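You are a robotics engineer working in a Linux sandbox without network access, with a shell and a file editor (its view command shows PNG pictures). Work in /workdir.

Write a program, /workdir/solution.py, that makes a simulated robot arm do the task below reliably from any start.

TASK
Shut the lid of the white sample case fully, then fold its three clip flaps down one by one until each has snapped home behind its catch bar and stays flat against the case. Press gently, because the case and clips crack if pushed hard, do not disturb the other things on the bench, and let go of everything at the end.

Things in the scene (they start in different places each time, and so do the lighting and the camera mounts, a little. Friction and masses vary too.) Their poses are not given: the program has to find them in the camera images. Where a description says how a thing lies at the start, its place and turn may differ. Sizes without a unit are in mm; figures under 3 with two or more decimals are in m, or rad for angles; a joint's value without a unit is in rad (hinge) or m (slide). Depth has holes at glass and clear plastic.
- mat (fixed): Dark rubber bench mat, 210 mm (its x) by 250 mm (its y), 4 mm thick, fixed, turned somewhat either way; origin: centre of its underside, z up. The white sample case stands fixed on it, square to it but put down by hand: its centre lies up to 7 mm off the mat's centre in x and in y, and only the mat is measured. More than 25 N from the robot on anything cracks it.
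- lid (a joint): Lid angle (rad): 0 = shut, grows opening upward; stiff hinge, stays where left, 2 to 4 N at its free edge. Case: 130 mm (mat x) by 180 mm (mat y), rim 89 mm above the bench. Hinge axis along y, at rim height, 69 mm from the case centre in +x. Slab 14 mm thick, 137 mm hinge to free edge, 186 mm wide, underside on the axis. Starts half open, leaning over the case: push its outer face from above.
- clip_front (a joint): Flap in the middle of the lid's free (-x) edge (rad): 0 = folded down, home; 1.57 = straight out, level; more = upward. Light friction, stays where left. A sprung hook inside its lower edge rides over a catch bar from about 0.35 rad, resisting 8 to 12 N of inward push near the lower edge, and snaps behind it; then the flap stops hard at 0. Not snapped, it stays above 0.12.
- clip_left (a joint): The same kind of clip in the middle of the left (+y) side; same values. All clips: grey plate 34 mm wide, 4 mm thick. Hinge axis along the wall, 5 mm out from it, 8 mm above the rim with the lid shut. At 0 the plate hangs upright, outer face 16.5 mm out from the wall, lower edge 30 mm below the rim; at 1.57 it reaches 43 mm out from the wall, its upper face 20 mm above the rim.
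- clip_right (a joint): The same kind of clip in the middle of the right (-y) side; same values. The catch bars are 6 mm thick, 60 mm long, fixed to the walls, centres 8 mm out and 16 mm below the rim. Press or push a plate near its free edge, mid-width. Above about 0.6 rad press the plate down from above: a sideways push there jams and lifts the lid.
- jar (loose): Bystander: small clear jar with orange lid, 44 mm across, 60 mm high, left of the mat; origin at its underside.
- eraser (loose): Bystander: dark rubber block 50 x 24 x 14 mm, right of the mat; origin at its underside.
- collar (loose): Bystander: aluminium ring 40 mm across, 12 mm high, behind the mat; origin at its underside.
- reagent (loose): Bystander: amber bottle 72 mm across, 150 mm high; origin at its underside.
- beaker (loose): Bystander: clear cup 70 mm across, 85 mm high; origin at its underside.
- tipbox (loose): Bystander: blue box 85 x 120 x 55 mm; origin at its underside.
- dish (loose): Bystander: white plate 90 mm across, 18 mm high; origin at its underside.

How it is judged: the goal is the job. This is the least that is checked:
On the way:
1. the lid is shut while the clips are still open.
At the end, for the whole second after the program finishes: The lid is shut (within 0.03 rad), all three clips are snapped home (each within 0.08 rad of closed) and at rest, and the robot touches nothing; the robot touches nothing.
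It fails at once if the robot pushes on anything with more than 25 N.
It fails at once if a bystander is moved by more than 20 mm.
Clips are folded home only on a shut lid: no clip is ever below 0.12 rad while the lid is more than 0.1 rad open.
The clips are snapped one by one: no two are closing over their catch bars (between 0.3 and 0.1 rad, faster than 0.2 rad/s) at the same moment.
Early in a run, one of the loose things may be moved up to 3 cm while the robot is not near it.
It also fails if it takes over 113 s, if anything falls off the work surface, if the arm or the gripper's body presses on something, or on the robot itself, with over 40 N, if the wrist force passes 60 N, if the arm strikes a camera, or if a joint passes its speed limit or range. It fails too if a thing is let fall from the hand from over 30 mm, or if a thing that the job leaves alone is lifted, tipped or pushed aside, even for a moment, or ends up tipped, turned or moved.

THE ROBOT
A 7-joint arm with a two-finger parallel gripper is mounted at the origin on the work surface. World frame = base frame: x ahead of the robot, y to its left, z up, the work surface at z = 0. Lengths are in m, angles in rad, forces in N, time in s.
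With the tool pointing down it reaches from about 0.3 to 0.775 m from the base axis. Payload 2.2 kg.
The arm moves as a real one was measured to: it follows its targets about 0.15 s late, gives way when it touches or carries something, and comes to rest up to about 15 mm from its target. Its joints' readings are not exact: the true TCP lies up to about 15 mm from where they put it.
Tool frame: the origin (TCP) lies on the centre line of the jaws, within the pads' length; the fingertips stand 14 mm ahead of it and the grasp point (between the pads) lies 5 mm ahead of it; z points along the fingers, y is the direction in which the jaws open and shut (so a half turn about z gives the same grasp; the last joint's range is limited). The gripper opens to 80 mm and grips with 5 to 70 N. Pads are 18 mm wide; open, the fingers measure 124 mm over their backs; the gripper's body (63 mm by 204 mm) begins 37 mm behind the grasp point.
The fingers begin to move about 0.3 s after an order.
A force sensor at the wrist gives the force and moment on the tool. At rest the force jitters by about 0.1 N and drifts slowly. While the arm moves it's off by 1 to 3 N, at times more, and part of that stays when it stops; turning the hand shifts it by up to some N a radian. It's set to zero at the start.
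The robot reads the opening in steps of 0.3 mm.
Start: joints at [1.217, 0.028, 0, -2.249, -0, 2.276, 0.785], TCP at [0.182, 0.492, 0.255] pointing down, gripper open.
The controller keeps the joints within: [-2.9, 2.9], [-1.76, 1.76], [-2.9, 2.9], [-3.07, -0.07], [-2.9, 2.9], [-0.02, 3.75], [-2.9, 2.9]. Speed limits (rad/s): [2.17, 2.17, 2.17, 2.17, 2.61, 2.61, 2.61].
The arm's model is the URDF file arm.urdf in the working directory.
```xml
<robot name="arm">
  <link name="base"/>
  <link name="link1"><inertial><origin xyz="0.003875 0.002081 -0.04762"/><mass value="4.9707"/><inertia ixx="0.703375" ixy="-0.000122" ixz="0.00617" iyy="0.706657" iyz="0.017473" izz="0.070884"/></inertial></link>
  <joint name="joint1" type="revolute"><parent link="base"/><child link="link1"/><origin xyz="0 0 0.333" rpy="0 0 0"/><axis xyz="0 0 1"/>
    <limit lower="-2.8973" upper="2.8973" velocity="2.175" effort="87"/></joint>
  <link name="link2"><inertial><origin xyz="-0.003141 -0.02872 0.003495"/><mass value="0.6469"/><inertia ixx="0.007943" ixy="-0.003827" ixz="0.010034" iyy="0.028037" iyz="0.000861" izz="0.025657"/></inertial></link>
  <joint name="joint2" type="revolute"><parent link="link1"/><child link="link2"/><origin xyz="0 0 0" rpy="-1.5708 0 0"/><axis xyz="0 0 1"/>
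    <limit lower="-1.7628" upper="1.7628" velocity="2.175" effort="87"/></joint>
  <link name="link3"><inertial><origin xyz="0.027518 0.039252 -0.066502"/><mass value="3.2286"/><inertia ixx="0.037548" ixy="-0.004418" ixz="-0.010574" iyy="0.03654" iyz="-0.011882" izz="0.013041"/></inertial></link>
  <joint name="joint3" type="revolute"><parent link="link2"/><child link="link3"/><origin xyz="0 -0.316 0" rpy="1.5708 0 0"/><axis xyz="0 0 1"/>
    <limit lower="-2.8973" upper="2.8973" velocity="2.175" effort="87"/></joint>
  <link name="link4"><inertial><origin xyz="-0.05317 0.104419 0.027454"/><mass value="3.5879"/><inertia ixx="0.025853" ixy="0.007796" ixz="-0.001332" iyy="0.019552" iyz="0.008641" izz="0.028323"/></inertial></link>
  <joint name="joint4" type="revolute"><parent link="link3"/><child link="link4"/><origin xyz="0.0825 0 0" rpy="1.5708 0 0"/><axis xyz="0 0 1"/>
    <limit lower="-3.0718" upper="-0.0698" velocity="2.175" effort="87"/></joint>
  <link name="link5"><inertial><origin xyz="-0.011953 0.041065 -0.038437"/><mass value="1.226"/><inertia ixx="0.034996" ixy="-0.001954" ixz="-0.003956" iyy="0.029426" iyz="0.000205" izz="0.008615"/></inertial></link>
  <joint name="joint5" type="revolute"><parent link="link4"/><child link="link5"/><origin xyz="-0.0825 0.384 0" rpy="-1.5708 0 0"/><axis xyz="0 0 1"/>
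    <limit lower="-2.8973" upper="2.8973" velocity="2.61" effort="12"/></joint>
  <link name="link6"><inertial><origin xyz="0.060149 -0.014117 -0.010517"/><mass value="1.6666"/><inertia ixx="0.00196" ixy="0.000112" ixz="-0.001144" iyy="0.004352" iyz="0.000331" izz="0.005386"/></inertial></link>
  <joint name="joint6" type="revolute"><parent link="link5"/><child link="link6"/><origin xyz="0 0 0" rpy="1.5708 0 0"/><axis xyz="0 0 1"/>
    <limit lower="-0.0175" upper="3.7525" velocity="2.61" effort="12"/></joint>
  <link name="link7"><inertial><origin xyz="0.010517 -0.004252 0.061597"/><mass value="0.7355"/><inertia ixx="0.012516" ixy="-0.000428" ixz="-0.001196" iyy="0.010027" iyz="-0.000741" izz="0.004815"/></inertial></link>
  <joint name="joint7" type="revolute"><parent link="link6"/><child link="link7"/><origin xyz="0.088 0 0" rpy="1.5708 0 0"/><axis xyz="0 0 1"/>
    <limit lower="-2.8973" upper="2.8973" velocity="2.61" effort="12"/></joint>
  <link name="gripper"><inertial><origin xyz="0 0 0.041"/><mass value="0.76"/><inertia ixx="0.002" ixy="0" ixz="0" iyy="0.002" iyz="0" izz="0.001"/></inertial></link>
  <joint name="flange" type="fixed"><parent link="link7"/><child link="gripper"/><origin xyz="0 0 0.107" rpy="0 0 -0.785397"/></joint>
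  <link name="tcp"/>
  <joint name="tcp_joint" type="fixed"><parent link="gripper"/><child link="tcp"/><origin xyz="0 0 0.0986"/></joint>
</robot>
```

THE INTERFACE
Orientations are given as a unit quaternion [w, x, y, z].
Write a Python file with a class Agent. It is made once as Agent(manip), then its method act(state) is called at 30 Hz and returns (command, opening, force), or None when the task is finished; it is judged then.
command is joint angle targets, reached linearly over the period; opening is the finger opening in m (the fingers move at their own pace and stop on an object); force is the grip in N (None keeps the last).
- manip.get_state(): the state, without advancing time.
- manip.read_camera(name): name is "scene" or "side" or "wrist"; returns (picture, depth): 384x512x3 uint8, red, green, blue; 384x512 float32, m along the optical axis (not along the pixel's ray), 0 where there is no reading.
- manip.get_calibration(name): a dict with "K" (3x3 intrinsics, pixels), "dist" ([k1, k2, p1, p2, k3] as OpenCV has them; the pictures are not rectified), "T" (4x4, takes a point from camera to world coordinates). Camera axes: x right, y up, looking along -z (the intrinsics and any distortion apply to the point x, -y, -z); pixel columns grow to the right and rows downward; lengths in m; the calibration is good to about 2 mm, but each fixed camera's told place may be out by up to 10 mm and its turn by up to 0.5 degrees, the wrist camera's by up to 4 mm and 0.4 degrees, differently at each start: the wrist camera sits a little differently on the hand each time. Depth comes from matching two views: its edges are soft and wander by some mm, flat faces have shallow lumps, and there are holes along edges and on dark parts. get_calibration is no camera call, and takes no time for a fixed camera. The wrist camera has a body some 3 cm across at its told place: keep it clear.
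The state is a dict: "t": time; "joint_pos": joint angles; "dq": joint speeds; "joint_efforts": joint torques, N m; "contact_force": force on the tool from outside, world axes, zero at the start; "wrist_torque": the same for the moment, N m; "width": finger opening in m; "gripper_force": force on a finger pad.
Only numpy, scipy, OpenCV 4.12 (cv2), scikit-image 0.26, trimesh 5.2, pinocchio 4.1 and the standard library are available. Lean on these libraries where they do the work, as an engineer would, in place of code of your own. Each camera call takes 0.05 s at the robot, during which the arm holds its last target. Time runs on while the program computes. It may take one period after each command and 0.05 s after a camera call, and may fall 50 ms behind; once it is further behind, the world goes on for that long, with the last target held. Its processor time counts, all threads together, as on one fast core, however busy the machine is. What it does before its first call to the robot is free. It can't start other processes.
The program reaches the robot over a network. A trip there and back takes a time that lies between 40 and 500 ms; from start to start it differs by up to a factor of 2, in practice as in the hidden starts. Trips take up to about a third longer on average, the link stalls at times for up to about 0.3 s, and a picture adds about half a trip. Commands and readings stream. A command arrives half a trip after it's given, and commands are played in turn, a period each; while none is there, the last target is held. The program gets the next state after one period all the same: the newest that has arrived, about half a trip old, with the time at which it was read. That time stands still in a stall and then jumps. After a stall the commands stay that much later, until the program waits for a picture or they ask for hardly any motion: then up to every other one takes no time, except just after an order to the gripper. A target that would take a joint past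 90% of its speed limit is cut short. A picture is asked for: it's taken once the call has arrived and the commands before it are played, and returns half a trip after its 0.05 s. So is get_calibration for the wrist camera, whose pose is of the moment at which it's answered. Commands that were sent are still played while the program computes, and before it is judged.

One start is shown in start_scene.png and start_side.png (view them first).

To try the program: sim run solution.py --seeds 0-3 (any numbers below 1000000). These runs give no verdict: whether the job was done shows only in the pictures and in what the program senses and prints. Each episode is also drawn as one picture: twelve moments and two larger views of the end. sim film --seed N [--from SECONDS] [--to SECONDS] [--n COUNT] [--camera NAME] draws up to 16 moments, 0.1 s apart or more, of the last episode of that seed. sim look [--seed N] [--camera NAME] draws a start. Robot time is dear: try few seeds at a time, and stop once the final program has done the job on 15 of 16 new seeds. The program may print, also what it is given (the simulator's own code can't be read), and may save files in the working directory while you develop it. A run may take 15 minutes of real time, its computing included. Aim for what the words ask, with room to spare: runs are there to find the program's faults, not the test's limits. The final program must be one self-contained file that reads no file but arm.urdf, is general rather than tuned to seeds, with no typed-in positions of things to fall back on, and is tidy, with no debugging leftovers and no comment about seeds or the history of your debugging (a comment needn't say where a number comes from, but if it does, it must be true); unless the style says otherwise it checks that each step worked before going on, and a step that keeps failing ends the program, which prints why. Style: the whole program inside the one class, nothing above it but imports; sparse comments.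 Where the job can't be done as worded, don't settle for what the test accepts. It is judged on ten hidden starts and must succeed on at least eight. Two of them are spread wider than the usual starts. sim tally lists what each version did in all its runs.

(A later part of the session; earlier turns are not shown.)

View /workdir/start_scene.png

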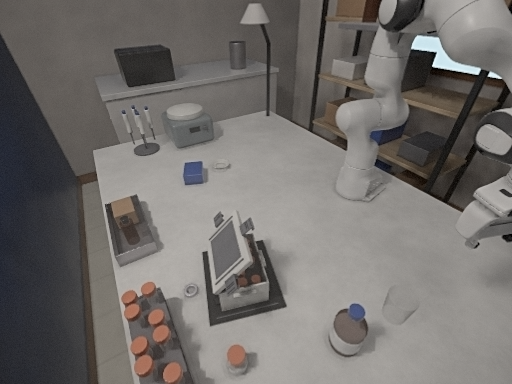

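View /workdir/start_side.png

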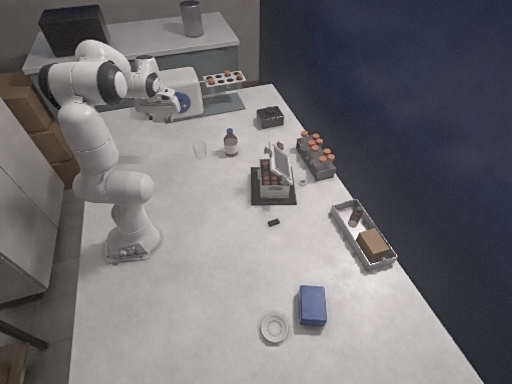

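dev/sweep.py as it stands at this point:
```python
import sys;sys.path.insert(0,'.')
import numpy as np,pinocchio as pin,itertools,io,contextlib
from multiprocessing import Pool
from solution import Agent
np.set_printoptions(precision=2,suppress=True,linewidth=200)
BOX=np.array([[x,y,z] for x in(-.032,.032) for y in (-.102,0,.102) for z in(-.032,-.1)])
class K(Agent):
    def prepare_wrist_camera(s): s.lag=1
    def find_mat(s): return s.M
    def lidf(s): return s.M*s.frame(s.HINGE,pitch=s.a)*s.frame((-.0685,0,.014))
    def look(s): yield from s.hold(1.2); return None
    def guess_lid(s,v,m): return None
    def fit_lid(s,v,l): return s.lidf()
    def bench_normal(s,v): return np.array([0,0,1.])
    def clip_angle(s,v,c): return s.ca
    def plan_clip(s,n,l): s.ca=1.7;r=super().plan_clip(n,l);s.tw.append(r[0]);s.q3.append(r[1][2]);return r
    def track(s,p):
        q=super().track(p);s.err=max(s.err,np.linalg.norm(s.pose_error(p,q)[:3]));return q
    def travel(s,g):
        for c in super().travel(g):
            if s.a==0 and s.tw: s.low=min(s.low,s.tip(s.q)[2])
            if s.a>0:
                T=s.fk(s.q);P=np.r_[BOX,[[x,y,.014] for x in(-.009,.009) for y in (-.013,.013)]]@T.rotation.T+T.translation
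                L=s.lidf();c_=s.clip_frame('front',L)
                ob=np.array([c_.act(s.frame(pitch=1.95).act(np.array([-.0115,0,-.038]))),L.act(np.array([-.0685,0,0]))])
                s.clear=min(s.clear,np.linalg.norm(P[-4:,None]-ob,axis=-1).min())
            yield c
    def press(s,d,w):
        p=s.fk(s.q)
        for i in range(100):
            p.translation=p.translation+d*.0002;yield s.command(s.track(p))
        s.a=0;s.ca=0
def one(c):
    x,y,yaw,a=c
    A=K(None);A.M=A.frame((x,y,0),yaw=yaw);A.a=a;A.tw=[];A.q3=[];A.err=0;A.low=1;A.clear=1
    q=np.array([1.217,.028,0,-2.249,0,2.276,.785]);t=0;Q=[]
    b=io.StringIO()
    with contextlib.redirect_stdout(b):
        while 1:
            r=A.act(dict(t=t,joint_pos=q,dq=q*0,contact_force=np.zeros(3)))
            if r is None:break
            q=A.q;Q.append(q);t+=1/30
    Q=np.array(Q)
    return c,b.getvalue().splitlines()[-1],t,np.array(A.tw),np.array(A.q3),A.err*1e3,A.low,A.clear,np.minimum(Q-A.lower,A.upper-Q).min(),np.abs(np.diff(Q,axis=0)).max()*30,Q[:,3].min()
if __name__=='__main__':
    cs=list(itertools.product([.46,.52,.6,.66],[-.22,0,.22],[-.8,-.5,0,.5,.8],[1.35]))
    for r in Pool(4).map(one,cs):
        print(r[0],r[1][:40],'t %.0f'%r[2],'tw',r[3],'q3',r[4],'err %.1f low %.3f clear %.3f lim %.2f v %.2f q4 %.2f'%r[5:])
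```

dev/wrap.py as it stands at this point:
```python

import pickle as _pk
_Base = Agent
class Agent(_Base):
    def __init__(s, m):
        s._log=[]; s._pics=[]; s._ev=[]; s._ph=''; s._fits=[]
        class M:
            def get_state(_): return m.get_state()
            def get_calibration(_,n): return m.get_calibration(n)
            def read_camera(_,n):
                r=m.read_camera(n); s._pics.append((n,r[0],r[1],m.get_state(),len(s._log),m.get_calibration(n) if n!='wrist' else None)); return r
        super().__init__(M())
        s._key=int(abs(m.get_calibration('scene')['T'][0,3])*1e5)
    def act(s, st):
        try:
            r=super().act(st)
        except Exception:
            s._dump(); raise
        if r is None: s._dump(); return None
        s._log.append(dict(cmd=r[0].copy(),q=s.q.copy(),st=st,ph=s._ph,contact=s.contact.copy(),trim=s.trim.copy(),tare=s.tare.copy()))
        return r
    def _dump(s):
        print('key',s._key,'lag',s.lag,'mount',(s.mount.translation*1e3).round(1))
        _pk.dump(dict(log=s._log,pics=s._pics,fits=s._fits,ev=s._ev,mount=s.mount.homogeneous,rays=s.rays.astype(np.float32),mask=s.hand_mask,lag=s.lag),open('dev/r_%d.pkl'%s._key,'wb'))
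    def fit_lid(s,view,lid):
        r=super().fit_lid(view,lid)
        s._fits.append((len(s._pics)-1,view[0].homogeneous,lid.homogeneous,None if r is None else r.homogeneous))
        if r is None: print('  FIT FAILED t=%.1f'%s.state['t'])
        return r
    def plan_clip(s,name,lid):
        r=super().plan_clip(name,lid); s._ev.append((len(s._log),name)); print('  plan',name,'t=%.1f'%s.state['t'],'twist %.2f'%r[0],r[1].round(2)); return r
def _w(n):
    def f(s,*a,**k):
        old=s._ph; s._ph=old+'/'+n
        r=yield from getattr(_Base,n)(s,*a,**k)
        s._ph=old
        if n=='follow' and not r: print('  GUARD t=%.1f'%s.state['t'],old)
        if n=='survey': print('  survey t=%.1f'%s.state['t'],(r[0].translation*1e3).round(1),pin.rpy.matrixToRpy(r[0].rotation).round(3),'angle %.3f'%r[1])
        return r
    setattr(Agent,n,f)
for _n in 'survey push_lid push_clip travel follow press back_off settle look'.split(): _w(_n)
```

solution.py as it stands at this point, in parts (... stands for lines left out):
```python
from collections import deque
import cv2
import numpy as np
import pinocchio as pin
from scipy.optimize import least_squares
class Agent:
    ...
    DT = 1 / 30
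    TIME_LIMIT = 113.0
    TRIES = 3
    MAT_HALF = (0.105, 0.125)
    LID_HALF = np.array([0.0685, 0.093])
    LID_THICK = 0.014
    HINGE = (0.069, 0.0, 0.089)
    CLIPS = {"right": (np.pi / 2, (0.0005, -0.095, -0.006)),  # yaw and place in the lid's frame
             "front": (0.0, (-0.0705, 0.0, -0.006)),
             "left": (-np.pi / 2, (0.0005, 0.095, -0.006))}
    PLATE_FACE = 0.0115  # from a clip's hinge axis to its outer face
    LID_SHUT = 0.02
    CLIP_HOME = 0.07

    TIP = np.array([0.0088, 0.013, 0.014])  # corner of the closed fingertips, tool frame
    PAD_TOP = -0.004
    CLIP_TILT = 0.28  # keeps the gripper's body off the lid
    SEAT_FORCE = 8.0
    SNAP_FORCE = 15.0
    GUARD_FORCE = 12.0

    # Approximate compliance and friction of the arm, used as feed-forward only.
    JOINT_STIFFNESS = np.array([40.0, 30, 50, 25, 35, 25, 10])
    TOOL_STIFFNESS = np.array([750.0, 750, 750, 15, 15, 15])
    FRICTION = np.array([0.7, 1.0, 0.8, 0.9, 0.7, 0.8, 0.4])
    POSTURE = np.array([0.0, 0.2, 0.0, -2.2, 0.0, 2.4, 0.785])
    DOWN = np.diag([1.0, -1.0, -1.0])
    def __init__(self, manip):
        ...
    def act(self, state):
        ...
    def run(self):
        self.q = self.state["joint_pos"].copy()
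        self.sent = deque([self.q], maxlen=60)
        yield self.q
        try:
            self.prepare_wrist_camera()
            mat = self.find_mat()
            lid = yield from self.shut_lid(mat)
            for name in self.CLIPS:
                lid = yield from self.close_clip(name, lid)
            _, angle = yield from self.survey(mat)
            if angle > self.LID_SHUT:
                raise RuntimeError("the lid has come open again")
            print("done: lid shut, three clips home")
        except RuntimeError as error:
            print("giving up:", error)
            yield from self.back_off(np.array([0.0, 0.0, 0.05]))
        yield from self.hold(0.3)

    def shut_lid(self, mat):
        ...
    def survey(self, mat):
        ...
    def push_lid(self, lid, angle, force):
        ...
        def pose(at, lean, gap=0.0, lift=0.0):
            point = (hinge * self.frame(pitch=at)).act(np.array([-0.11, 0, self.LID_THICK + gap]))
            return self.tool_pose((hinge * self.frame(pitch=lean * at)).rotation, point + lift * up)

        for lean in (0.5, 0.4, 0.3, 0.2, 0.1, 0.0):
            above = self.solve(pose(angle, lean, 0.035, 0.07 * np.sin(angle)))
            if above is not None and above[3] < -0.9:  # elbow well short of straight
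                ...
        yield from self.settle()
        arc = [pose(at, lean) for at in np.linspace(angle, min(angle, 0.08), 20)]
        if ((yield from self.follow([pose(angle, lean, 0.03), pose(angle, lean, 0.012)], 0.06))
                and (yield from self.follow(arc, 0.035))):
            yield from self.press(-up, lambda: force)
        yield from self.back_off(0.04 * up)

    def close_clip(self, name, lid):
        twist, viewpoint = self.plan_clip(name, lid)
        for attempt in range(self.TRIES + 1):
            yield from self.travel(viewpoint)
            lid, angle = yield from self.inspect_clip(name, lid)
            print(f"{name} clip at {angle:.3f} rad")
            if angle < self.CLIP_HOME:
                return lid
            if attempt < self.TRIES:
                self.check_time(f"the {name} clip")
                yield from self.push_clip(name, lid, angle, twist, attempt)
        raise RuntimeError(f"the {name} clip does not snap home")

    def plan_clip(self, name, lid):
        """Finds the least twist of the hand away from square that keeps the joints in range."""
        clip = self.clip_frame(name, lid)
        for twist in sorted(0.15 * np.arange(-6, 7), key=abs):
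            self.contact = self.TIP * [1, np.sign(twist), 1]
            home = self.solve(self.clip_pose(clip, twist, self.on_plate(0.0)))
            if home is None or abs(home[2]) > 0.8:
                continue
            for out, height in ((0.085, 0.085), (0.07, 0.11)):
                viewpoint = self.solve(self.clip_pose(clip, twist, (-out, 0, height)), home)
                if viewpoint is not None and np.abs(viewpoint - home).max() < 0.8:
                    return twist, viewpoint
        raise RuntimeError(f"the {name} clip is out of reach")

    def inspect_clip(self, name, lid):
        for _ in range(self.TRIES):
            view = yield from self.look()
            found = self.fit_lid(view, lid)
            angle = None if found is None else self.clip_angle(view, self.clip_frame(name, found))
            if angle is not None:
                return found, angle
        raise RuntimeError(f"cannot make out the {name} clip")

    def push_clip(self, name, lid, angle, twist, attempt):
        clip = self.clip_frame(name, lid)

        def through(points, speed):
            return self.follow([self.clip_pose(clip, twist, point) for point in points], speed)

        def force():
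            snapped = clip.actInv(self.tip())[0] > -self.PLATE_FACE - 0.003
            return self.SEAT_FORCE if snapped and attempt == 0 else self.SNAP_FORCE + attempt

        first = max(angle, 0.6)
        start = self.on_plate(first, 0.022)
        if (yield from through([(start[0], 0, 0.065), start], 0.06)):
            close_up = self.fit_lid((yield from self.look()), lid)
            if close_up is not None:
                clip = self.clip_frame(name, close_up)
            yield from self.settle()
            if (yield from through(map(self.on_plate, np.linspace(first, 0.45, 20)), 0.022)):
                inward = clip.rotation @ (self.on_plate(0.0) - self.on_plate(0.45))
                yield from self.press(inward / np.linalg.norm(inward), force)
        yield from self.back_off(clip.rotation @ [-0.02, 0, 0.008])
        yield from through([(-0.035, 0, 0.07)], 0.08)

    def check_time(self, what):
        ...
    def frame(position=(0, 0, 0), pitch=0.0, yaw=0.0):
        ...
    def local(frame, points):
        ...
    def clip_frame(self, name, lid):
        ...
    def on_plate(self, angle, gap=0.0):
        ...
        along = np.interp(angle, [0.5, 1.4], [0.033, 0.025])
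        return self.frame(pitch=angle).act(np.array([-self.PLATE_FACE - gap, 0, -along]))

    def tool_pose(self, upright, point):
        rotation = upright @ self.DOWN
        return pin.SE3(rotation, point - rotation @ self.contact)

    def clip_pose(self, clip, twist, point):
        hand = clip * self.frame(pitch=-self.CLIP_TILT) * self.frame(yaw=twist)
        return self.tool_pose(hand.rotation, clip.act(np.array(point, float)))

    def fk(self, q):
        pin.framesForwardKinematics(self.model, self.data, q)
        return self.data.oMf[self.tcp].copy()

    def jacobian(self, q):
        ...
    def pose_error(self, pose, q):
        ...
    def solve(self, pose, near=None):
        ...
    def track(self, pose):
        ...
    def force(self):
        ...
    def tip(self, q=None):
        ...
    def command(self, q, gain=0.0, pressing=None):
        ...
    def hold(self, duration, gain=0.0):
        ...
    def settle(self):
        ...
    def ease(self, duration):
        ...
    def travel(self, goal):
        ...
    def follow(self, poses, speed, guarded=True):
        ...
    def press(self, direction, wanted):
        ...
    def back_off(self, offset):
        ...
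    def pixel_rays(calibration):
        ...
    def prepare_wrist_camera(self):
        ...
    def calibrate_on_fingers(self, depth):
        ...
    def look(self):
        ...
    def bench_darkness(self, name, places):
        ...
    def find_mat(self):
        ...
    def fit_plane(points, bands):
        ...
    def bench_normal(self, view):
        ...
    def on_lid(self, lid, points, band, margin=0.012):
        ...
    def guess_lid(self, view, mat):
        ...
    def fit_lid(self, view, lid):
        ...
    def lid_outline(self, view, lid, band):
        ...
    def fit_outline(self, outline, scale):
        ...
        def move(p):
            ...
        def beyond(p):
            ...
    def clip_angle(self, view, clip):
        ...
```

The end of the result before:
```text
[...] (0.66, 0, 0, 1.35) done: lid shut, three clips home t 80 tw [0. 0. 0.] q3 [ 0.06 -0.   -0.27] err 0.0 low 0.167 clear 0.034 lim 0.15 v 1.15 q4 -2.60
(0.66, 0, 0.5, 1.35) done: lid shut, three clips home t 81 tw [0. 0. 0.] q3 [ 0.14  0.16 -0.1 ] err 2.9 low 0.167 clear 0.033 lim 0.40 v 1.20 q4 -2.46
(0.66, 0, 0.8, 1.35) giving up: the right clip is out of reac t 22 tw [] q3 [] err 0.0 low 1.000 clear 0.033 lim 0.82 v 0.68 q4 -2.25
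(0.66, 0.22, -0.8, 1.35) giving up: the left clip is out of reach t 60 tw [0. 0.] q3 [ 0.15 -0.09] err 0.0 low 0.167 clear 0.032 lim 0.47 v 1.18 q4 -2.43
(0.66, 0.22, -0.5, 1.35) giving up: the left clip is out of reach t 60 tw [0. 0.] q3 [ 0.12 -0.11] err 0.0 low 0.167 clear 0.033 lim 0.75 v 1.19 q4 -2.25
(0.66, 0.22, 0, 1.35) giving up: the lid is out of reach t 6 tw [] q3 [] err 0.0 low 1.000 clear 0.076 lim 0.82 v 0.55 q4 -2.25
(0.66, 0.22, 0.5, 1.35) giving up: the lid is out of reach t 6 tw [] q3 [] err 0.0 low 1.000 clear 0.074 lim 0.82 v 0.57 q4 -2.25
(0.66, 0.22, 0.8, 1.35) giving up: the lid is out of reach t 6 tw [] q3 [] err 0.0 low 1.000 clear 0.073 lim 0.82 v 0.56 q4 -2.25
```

```bash
cd /workdir; python - <<'E'
s=open('solution.py').read()
a=s.index('    def close_clip(');b=s.index('    def inspect_clip(')
s=s[:a]+'''    def close_clip(self, name, lid):
        hand, above, viewpoint = self.plan_clip(name, lid)
        for attempt in range(self.TRIES + 1):
            yield from self.travel(viewpoint)
            lid, angle = yield from self.inspect_clip(name, lid)
            print(f"{name} clip at {angle:.3f} rad")
            if angle < self.CLIP_HOME:
                return lid
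            if attempt < self.TRIES:
                self.check_time(f"the {name} clip")
                yield from self.travel(above)
                yield from self.push_clip(name, lid, angle, hand, attempt)
        raise RuntimeError(f"the {name} clip does not snap home")

    def plan_clip(self, name, lid):
        """Chooses the hand's attitude: square to the clip and leaning out, as far as the joints allow."""
        clip = self.clip_frame(name, lid)
        options = [(tilt, twist) for tilt in self.CLIP_TILTS for twist in 0.15 * np.arange(-5, 6)]
        for tilt, twist in sorted(options, key=lambda option: abs(option[1]) - 3 * option[0]):
            hand = self.attitude(tilt, twist)
            self.contact = self.TIP * [1, np.sign(twist), 1]
            home = self.solve(self.clip_pose(clip, hand, self.on_plate(0.0)))
            if home is None or abs(home[2]) > 0.9:
                continue
            above = self.solve(self.clip_pose(clip, hand, self.ABOVE_CLIP), home)
            if above is None or np.abs(above - home).max() > 0.6:
                continue
            for lean, turn in ((0.28, twist), (0.15, 0.9), (0.15, -0.9), (0.0, 1.5), (0.0, -1.5)):
                rotation = clip.rotation @ self.attitude(lean, turn) @ self.DOWN
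                place = clip.act(np.array(self.CLIP_EYE)) - rotation @ self.mount.translation
                viewpoint = self.solve(pin.SE3(rotation, place), above)
                if viewpoint is not None and np.abs(viewpoint - above)[:6].max() < 0.7:
                    return hand, above, viewpoint
        raise RuntimeError(f"the {name} clip is out of reach")

'''+s[b:]
s=s.replace("def push_clip(self, name, lid, angle, twist, attempt)","def push_clip(self, name, lid, angle, hand, attempt)")
s=s.replace("self.follow([self.clip_pose(clip, twist, point) for point in points], speed)","self.follow([self.clip_pose(clip, hand, point) for point in points], speed)")
s=s.replace("through([(start[0], 0, 0.065), start], 0.06)","through([start], 0.05)").replace("through([(-0.035, 0, 0.07)], 0.08)","through([self.ABOVE_CLIP], 0.08)")
s=s.replace('''    def clip_pose(self, clip, twist, point):
        hand = clip * self.frame(pitch=-self.CLIP_TILT) * self.frame(yaw=twist)
        return self.tool_pose(hand.rotation, clip.act(np.array(point, float)))
''','''    def attitude(self, tilt, twist):
        return (self.frame(pitch=-tilt) * self.frame(yaw=twist)).rotation

    def clip_pose(self, clip, hand, point):
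        return self.tool_pose(clip.rotation @ hand, clip.act(np.array(point, float)))
''')
s=s.replace('''    CLIP_TILT = 0.28  # keeps the gripper's body off the lid
''','''    CLIP_TILTS = (0.28, 0.2, 0.13)  # leaning out keeps the gripper's body off the lid
    ABOVE_CLIP = (-0.035, 0.0, 0.07)  # fingertips, clip frame
    CLIP_EYE = (-0.04, 0.0, 0.2)  # wrist camera, clip frame
''').replace("above[3] < -0.9","above[3] < -0.8")
open('solution.py','w').write(s)
s=open('dev/sweep.py').read()
s=s.replace("s.lag=1","s.lag=1;s.mount=s.frame((.0747,.011,-.0796))")
s=s.replace("s.tw.append(r[0]);s.q3.append(r[1][2])","s.tw.append('%.2f/%.2f/v%.1f'%(np.arccos(r[0][2,2]),np.arcsin(r[0][1,0]),np.arcsin(np.clip((s.clip_frame(n,l).rotation.T@s.fk(r[2]).rotation)[1,0],-1,1))));s.q3.append(r[1][2])")
s=s.replace("[.46,.52,.6,.66],[-.22,0,.22],[-.8,-.5,0,.5,.8],[1.35]","[.45,.5,.55,.6,.64],[-.22,0,.22],[-.75,-.4,0,.4,.75],[1.3]")
open('dev/sweep.py','w').write(s)
s=open('dev/wrap.py').read()
s=s.replace("'twist %.2f'%r[0],r[1].round(2)","'tilt %.2f twist %.2f viewturn %.1f'%(np.arccos(r[0][2,2]),np.arcsin(r[0][1,0]),np.arcsin(np.clip((s.clip_frame(name,lid).rotation.T@s.fk(r[2]).rotation)[1,0],-1,1))),r[1].round(2)")
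open('dev/wrap.py','w').write(s)
E
OMP_NUM_THREADS=1 python dev/sweep.py | sed 's/lid shut, three clips home//'
```

```text
(0.45, -0.22, -0.75, 1.3) done:  t 82 tw ['0.28/0.00/v-0.0' '0.20/0.00/v0.0' '0.28/0.00/v0.0'] q3 [ 0.08 -0.33 -1.01] err 0.0 low 0.167 clear 0.037 lim 0.15 v 1.22 q4 -2.92
(0.45, -0.22, -0.4, 1.3) done:  t 82 tw ['0.28/0.00/v-0.0' '0.20/0.00/v0.9' '0.28/0.00/v0.0'] q3 [ 0.06  0.06 -0.81] err 0.0 low 0.167 clear 0.037 lim 0.15 v 1.20 q4 -2.92
(0.45, -0.22, 0, 1.3) done:  t 81 tw ['0.28/0.00/v-0.0' '0.20/0.00/v-0.0' '0.28/0.00/v0.0'] q3 [ 0.04  0.22 -0.24] err 0.0 low 0.167 clear 0.037 lim 0.15 v 1.21 q4 -2.92
(0.45, -0.22, 0.4, 1.3) done:  t 81 tw ['0.28/0.00/v-0.0' '0.28/0.00/v-0.0' '0.28/0.00/v0.0'] q3 [ 0.03  0.13 -0.14] err 0.0 low 0.167 clear 0.035 lim 0.23 v 1.21 q4 -2.79
(0.45, -0.22, 0.75, 1.3) done:  t 83 tw ['0.28/0.00/v-0.0' '0.28/0.00/v-0.0' '0.20/0.00/v-0.9'] q3 [ 0.01  0.09 -0.24] err 0.1 low 0.167 clear 0.031 lim 0.18 v 1.24 q4 -2.90
(0.45, 0, -0.75, 1.3) done:  t 79 tw ['0.28/0.00/v-0.0' '0.28/0.00/v0.0' '0.28/0.30/v0.3'] q3 [ 0.12 -0.39 -1.  ] err 0.1 low 0.163 clear 0.036 lim 0.15 v 1.22 q4 -2.91
(0.45, 0, -0.4, 1.3) done:  t 82 tw ['0.28/0.00/v-0.0' '0.13/0.00/v-0.9' '0.28/0.00/v0.0'] q3 [ 0.08 -0.62 -1.22] err 0.1 low 0.140 clear 0.037 lim 0.15 v 1.24 q4 -2.92
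(0.45, 0, 0, 1.3) giving up: the front clip is out of reac t 40 tw ['0.28/0.00/v-0.0'] q3 [0.06] err 0.0 low 0.167 clear 0.037 lim 0.43 v 1.17 q4 -2.64
(0.45, 0, 0.4, 1.3) done:  t 83 tw ['0.28/0.00/v-0.0' '0.13/0.00/v0.9' '0.28/0.00/v0.0'] q3 [ 0.04  0.62 -0.19] err 1.0 low 0.167 clear 0.037 lim 0.07 v 1.24 q4 -2.92
(0.45, 0, 0.75, 1.3) done:  t 81 tw ['0.28/0.00/v-0.0' '0.28/0.00/v-0.0' '0.28/0.00/v0.0'] q3 [ 0.03  0.13 -0.66] err 0.1 low 0.167 clear 0.036 lim 0.13 v 1.23 q4 -2.92
(0.45, 0.22, -0.75, 1.3) done:  t 81 tw ['0.20/0.00/v0.9' '0.28/0.00/v0.0' '0.28/0.60/v0.6'] q3 [ 0.24 -0.22 -0.87] err 0.1 low 0.164 clear 0.031 lim 0.15 v 1.23 q4 -2.90
(0.45, 0.22, -0.4, 1.3) done:  t 78 tw ['0.28/0.00/v-0.0' '0.28/0.00/v0.0' '0.28/0.30/v0.3'] q3 [ 0.14 -0.13 -1.  ] err 0.0 low 0.146 clear 0.035 lim 0.15 v 1.21 q4 -2.85
(0.45, 0.22, 0, 1.3) done:  t 79 tw ['0.28/0.00/v-0.0' '0.20/0.00/v0.0' '0.28/0.00/v0.0'] q3 [ 0.1  -0.22 -1.11] err 0.0 low 0.136 clear 0.037 lim 0.15 v 1.21 q4 -2.90
(0.45, 0.22, 0.4, 1.3) done:  t 80 tw ['0.28/0.00/v-0.0' '0.20/0.00/v0.9' '0.28/0.00/v0.0'] q3 [ 0.07 -0.06 -0.88] err 0.0 low 0.167 clear 0.037 lim 0.15 v 1.18 q4 -2.92
(0.45, 0.22, 0.75, 1.3) done:  t 82 tw ['0.28/0.00/v-0.0' '0.20/0.00/v0.9' '0.28/0.00/v0.0'] q3 [ 0.05  0.33 -0.35] err 0.0 low 0.167 clear 0.037 lim 0.13 v 1.23 q4 -2.85
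(0.5, -0.22, -0.75, 1.3) done:  t 80 tw ['0.28/0.00/v-0.0' '0.28/0.00/v0.0' '0.28/0.00/v0.0'] q3 [ 0.09 -0.4  -0.91] err 0.0 low 0.167 clear 0.037 lim 0.15 v 1.21 q4 -2.82
(0.5, -0.22, -0.4, 1.3) done:  t 81 tw ['0.28/0.00/v-0.0' '0.28/0.00/v-0.0' '0.28/0.00/v0.0'] q3 [ 0.07  0.01 -0.54] err 0.0 low 0.167 clear 0.037 lim 0.15 v 1.15 q4 -2.92
(0.5, -0.22, 0, 1.3) done:  t 81 tw ['0.28/0.00/v-0.0' '0.28/0.00/v-0.0' '0.28/0.00/v0.0'] q3 [ 0.05  0.29 -0.1 ] err 0.0 low 0.167 clear 0.037 lim 0.18 v 1.20 q4 -2.83
(0.5, -0.22, 0.4, 1.3) done:  t 81 tw ['0.28/0.00/v-0.0' '0.28/0.00/v-0.0' '0.28/0.00/v0.0'] q3 [ 0.03  0.14 -0.14] err 0.0 low 0.167 clear 0.035 lim 0.40 v 1.21 q4 -2.64
(0.5, -0.22, 0.75, 1.3) done:  t 80 tw ['0.28/0.00/v-0.0' '0.28/0.00/v-0.0' '0.28/0.00/v0.0'] q3 [ 0.02  0.1  -0.22] err 0.1 low 0.167 clear 0.032 lim 0.22 v 1.20 q4 -2.85
(0.5, 0, -0.75, 1.3) done:  t 79 tw ['0.28/0.00/v-0.0' '0.28/0.00/v0.0' '0.28/0.30/v0.3'] q3 [ 0.12 -0.14 -0.88] err 0.0 low 0.158 clear 0.036 lim 0.15 v 1.21 q4 -2.78
(0.5, 0, -0.4, 1.3) done:  t 80 tw ['0.28/0.00/v-0.0' '0.20/0.00/v0.0' '0.28/0.00/v0.0'] q3 [ 0.09 -0.24 -1.08] err 0.0 low 0.150 clear 0.037 lim 0.15 v 1.21 q4 -2.92
(0.5, 0, 0, 1.3) done:  t 82 tw ['0.28/0.00/v-0.0' '0.28/0.00/v0.9' '0.28/0.00/v0.0'] q3 [ 0.07  0.55 -0.85] err 44.1 low 0.167 clear 0.037 lim 0.12 v 1.22 q4 -2.95
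(0.5, 0, 0.4, 1.3) done:  t 81 tw ['0.28/0.00/v-0.0' '0.20/0.00/v-0.0' '0.28/0.00/v0.0'] q3 [ 0.05  0.24 -0.28] err 0.0 low 0.167 clear 0.037 lim 0.14 v 1.22 q4 -2.92
(0.5, 0, 0.75, 1.3) done:  t 80 tw ['0.28/0.00/v-0.0' '0.28/0.00/v-0.0' '0.28/0.00/v0.0'] q3 [ 0.03  0.14 -0.12] err 0.0 low 0.167 clear 0.036 lim 0.20 v 1.21 q4 -2.80
(0.5, 0.22, -0.75, 1.3) done:  t 78 tw ['0.28/0.00/v-0.0' '0.28/0.00/v0.0' '0.28/0.60/v0.6'] q3 [ 0.21 -0.1  -0.82] err 0.1 low 0.165 clear 0.032 lim 0.15 v 1.20 q4 -2.89
(0.5, 0.22, -0.4, 1.3) done:  t 78 tw ['0.28/0.00/v-0.0' '0.28/0.00/v0.0' '0.28/0.30/v0.3'] q3 [ 0.14 -0.14 -0.91] err 0.0 low 0.159 clear 0.035 lim 0.15 v 1.20 q4 -2.70
(0.5, 0.22, 0, 1.3) done:  t 79 tw ['0.28/0.00/v-0.0' '0.28/0.00/v0.0' '0.28/0.00/v0.0'] q3 [ 0.1  -0.29 -0.99] err 0.0 low 0.157 clear 0.037 lim 0.15 v 1.21 q4 -2.79
(0.5, 0.22, 0.4, 1.3) done:  t 79 tw ['0.28/0.00/v-0.0' '0.28/0.00/v0.0' '0.28/0.00/v0.0'] q3 [ 0.07 -0.01 -0.58] err 0.0 low 0.167 clear 0.037 lim 0.15 v 1.17 q4 -2.92
(0.5, 0.22, 0.75, 1.3) done:  t 79 tw ['0.28/0.00/v-0.0' '0.28/0.00/v-0.0' '0.28/0.00/v0.0'] q3 [ 0.05  0.4  -0.12] err 0.0 low 0.167 clear 0.037 lim 0.15 v 1.20 q4 -2.85
(0.55, -0.22, -0.75, 1.3) done:  t 80 tw ['0.28/0.00/v-0.0' '0.28/0.00/v0.0' '0.28/0.00/v0.0'] q3 [ 0.09 -0.31 -0.86] err 0.0 low 0.167 clear 0.037 lim 0.15 v 1.19 q4 -2.68
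(0.55, -0.22, -0.4, 1.3) done:  t 80 tw ['0.28/0.00/v-0.0' '0.28/0.00/v0.0' '0.28/0.00/v0.0'] q3 [ 0.07 -0.02 -0.4 ] err 0.0 low 0.167 clear 0.037 lim 0.15 v 1.16 q4 -2.78
(0.55, -0.22, 0, 1.3) done:  t 81 tw ['0.28/0.00/v-0.0' '0.28/0.00/v-0.0' '0.28/0.00/v0.0'] q3 [ 0.05  0.31 -0.09] err 0.0 low 0.167 clear 0.037 lim 0.24 v 1.19 q4 -2.71
(0.55, -0.22, 0.4, 1.3) done:  t 81 tw ['0.28/0.00/v-0.0' '0.28/0.00/v-0.0' '0.28/0.00/v0.0'] q3 [ 0.03  0.15 -0.14] err 0.0 low 0.167 clear 0.036 lim 0.53 v 1.21 q4 -2.52
(0.55, -0.22, 0.75, 1.3) done:  t 80 tw ['0.28/0.00/v-0.9' '0.28/0.00/v-0.0' '0.28/0.00/v0.0'] q3 [ 0.02  0.1  -0.29] err 0.0 low 0.167 clear 0.033 lim 0.37 v 1.20 q4 -2.70
(0.55, 0, -0.75, 1.3) done:  t 79 tw ['0.28/0.00/v-0.0' '0.28/0.00/v0.0' '0.28/0.30/v0.3'] q3 [ 0.13 -0.15 -0.82] err 0.0 low 0.167 clear 0.036 lim 0.15 v 1.21 q4 -2.64
(0.55, 0, -0.4, 1.3) done:  t 80 tw ['0.28/0.00/v-0.0' '0.28/0.00/v0.0' '0.28/0.00/v0.0'] q3 [ 0.09 -0.45 -0.96] err 0.0 low 0.167 clear 0.037 lim 0.15 v 1.21 q4 -2.78
(0.55, 0, 0, 1.3) done:  t 80 tw ['0.28/0.00/v-0.0' '0.28/0.00/v0.0' '0.28/0.00/v0.0'] q3 [ 0.07 -0.   -0.55] err 0.0 low 0.167 clear 0.037 lim 0.15 v 1.16 q4 -2.92
(0.55, 0, 0.4, 1.3) done:  t 80 tw ['0.28/0.00/v-0.0' '0.28/0.00/v-0.0' '0.28/0.00/v0.0'] q3 [ 0.05  0.45 -0.09] err 0.0 low 0.167 clear 0.037 lim 0.18 v 1.20 q4 -2.82
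(0.55, 0, 0.75, 1.3) done:  t 80 tw ['0.28/0.00/v-0.0' '0.28/0.00/v-0.0' '0.28/0.00/v0.0'] q3 [ 0.03  0.15 -0.13] err 0.0 low 0.167 clear 0.036 lim 0.37 v 1.21 q4 -2.66
(0.55, 0.22, -0.75, 1.3) done:  t 78 tw ['0.28/0.00/v-0.0' '0.28/0.00/v0.0' '0.28/0.60/v0.9'] q3 [ 0.28 -0.1  -0.9 ] err 0.0 low 0.167 clear 0.033 lim 0.15 v 1.19 q4 -2.74
(0.55, 0.22, -0.4, 1.3) done:  t 79 tw ['0.28/0.00/v-0.0' '0.28/0.00/v0.0' '0.28/0.30/v0.3'] q3 [ 0.14 -0.15 -0.87] err 0.0 low 0.167 clear 0.036 lim 0.15 v 1.21 q4 -2.54
(0.55, 0.22, 0, 1.3) done:  t 79 tw ['0.28/0.00/v-0.0' '0.28/0.00/v0.0' '0.28/0.00/v0.0'] q3 [ 0.09 -0.31 -0.87] err 0.0 low 0.167 clear 0.037 lim 0.15 v 1.19 q4 -2.67
(0.55, 0.22, 0.4, 1.3) done:  t 79 tw ['0.28/0.00/v-0.0' '0.28/0.00/v0.0' '0.28/0.00/v0.0'] q3 [ 0.07  0.02 -0.33] err 0.0 low 0.167 clear 0.037 lim 0.14 v 1.16 q4 -2.79
(0.55, 0.22, 0.75, 1.3) done:  t 79 tw ['0.28/0.00/v-0.0' '0.28/0.00/v-0.0' '0.28/0.00/v0.0'] q3 [ 0.05  0.31 -0.09] err 0.0 low 0.167 clear 0.037 lim 0.24 v 1.19 q4 -2.71
(0.6, -0.22, -0.75, 1.3) done:  t 80 tw ['0.28/0.00/v-0.0' '0.28/0.00/v0.0' '0.28/0.00/v0.0'] q3 [ 0.09 -0.19 -0.86] err 0.0 low 0.167 clear 0.037 lim 0.15 v 1.19 q4 -2.53
(0.6, -0.22, -0.4, 1.3) done:  t 80 tw ['0.28/0.00/v-0.0' '0.28/0.00/v0.0' '0.28/0.00/v0.0'] q3 [ 0.07 -0.04 -0.3 ] err 0.0 low 0.167 clear 0.037 lim 0.14 v 1.16 q4 -2.63
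(0.6, -0.22, 0, 1.3) done:  t 80 tw ['0.28/0.00/v-0.0' '0.28/0.00/v-0.0' '0.28/0.00/v0.0'] q3 [ 0.05  0.19 -0.09] err 0.0 low 0.167 clear 0.037 lim 0.30 v 1.18 q4 -2.58
(0.6, -0.22, 0.4, 1.3) done:  t 80 tw ['0.28/0.00/v-0.9' '0.28/0.00/v-0.0' '0.28/0.00/v0.0'] q3 [ 0.03  0.14 -0.13] err 0.0 low 0.167 clear 0.036 lim 0.62 v 1.19 q4 -2.39
(0.6, -0.22, 0.75, 1.3) done:  t 81 tw ['0.20/0.15/v-0.9' '0.28/0.00/v-0.0' '0.28/0.00/v0.0'] q3 [ 0.05  0.1  -0.21] err 2.5 low 0.167 clear 0.032 lim 0.40 v 1.20 q4 -2.55
(0.6, 0, -0.75, 1.3) done:  t 80 tw ['0.28/0.00/v-0.0' '0.28/0.00/v0.0' '0.28/0.30/v0.3'] q3 [ 0.14 -0.15 -0.82] err 0.0 low 0.167 clear 0.037 lim 0.15 v 1.20 q4 -2.50
(0.6, 0, -0.4, 1.3) done:  t 80 tw ['0.28/0.00/v-0.0' '0.28/0.00/v0.0' '0.28/0.00/v0.0'] q3 [ 0.09 -0.28 -0.89] err 0.0 low 0.167 clear 0.037 lim 0.15 v 1.20 q4 -2.64
(0.6, 0, 0, 1.3) done:  t 80 tw ['0.28/0.00/v-0.0' '0.28/0.00/v0.0' '0.28/0.00/v0.0'] q3 [ 0.07 -0.   -0.34] err 0.0 low 0.167 clear 0.037 lim 0.14 v 1.15 q4 -2.76
(0.6, 0, 0.4, 1.3) done:  t 80 tw ['0.28/0.00/v-0.0' '0.28/0.00/v-0.0' '0.28/0.00/v0.0'] q3 [ 0.05  0.27 -0.09] err 0.0 low 0.167 clear 0.037 lim 0.27 v 1.19 q4 -2.68
(0.6, 0, 0.75, 1.3) done:  t 80 tw ['0.28/0.00/v-0.0' '0.28/0.00/v-0.0' '0.28/0.00/v0.0'] q3 [ 0.03  0.15 -0.14] err 0.0 low 0.167 clear 0.037 lim 0.52 v 1.20 q4 -2.51
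(0.6, 0.22, -0.75, 1.3) done:  t 79 tw ['0.28/0.00/v-0.0' '0.28/0.00/v0.0' '0.13/0.60/v1.5'] q3 [ 0.21 -0.1  -0.96] err 0.0 low 0.166 clear 0.032 lim 0.15 v 1.19 q4 -2.60
(0.6, 0.22, -0.4, 1.3) done:  t 79 tw ['0.28/0.00/v-0.0' '0.28/0.00/v0.0' '0.28/0.30/v0.9'] q3 [ 0.13 -0.14 -1.15] err 0.0 low 0.164 clear 0.036 lim 0.15 v 1.20 q4 -2.38
(0.6, 0.22, 0, 1.3) done:  t 79 tw ['0.28/0.00/v-0.0' '0.28/0.00/v0.0' '0.28/0.00/v0.0'] q3 [ 0.09 -0.19 -0.78] err 0.0 low 0.167 clear 0.037 lim 0.15 v 1.19 q4 -2.55
(0.6, 0.22, 0.4, 1.3) done:  t 79 tw ['0.28/0.00/v-0.0' '0.28/0.00/v0.0' '0.28/0.00/v0.0'] q3 [ 0.06  0.04 -0.17] err 0.0 low 0.167 clear 0.037 lim 0.14 v 1.15 q4 -2.64
(0.6, 0.22, 0.75, 1.3) done:  t 79 tw ['0.28/0.00/v-0.0' '0.28/0.00/v-0.0' '0.28/0.00/v0.0'] q3 [ 0.05  0.19 -0.09] err 0.0 low 0.167 clear 0.037 lim 0.33 v 1.18 q4 -2.57
(0.64, -0.22, -0.75, 1.3) done:  t 80 tw ['0.28/0.00/v-0.0' '0.28/0.00/v0.0' '0.28/0.00/v0.9'] q3 [ 0.09 -0.14 -0.98] err 0.0 low 0.163 clear 0.036 lim 0.15 v 1.18 q4 -2.40
(0.64, -0.22, -0.4, 1.3) done:  t 80 tw ['0.28/0.00/v-0.0' '0.28/0.00/v0.0' '0.28/0.00/v0.0'] q3 [ 0.07 -0.04 -0.24] err 0.0 low 0.167 clear 0.036 lim 0.13 v 1.16 q4 -2.51
(0.64, -0.22, 0, 1.3) done:  t 80 tw ['0.28/0.00/v-0.0' '0.28/0.00/v-0.0' '0.28/0.00/v0.0'] q3 [ 0.05  0.14 -0.08] err 0.0 low 0.167 clear 0.036 lim 0.34 v 1.18 q4 -2.47
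(0.64, -0.22, 0.4, 1.3) done:  t 81 tw ['0.20/0.15/v-0.9' '0.28/0.00/v-0.0' '0.28/0.00/v0.0'] q3 [ 0.09  0.12 -0.12] err 1.9 low 0.167 clear 0.036 lim 0.40 v 1.20 q4 -2.28
(0.64, -0.22, 0.75, 1.3) giving up: the right clip is out of reac t 23 tw [] q3 [] err 0.0 low 1.000 clear 0.035 lim 0.82 v 0.68 q4 -2.25
(0.64, 0, -0.75, 1.3) done:  t 80 tw ['0.28/0.00/v-0.0' '0.28/0.00/v0.0' '0.28/0.30/v0.9'] q3 [ 0.13 -0.14 -1.18] err 0.0 low 0.162 clear 0.036 lim 0.15 v 1.20 q4 -2.38
(0.64, 0, -0.4, 1.3) done:  t 80 tw ['0.28/0.00/v-0.0' '0.28/0.00/v0.0' '0.28/0.00/v0.0'] q3 [ 0.09 -0.19 -0.87] err 0.0 low 0.167 clear 0.037 lim 0.15 v 1.19 q4 -2.52
(0.64, 0, 0, 1.3) done:  t 80 tw ['0.28/0.00/v-0.0' '0.28/0.00/v0.0' '0.28/0.00/v0.0'] q3 [ 0.07 -0.   -0.22] err 0.0 low 0.167 clear 0.037 lim 0.13 v 1.15 q4 -2.64
(0.64, 0, 0.4, 1.3) done:  t 80 tw ['0.28/0.00/v-0.0' '0.28/0.00/v-0.0' '0.28/0.00/v0.0'] q3 [ 0.05  0.19 -0.09] err 0.0 low 0.167 clear 0.037 lim 0.33 v 1.19 q4 -2.56
(0.64, 0, 0.75, 1.3) done:  t 80 tw ['0.28/0.00/v-0.9' '0.28/0.00/v-0.0' '0.28/0.00/v0.0'] q3 [ 0.03  0.14 -0.13] err 0.0 low 0.167 clear 0.036 lim 0.62 v 1.19 q4 -2.39
(0.64, 0.22, -0.75, 1.3) giving up: the left clip is out of reach t 59 tw ['0.28/0.00/v-0.0' '0.28/0.00/v0.0'] q3 [ 0.16 -0.09] err 0.0 low 0.167 clear 0.035 lim 0.50 v 1.19 q4 -2.47
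(0.64, 0.22, -0.4, 1.3) done:  t 79 tw ['0.28/0.00/v-0.0' '0.28/0.00/v0.0' '0.13/0.75/v0.9'] q3 [ 0.12 -0.12 -0.06] err 2.2 low 0.167 clear 0.036 lim 0.35 v 1.20 q4 -2.25
(0.64, 0.22, 0, 1.3) done:  t 79 tw ['0.28/0.00/v-0.0' '0.28/0.00/v0.0' '0.28/0.00/v0.0'] q3 [ 0.08 -0.14 -0.73] err 0.0 low 0.167 clear 0.036 lim 0.15 v 1.18 q4 -2.44
(0.64, 0.22, 0.4, 1.3) done:  t 79 tw ['0.28/0.00/v-0.0' '0.28/0.00/v0.0' '0.28/0.00/v0.0'] q3 [ 0.06  0.04 -0.07] err 0.0 low 0.167 clear 0.036 lim 0.15 v 1.15 q4 -2.52
(0.64, 0.22, 0.75, 1.3) done:  t 79 tw ['0.28/0.00/v0.0' '0.28/0.00/v-0.0' '0.28/0.00/v0.0'] q3 [ 0.04  0.14 -0.09] err 0.0 low 0.167 clear 0.036 lim 0.40 v 1.18 q4 -2.44
```

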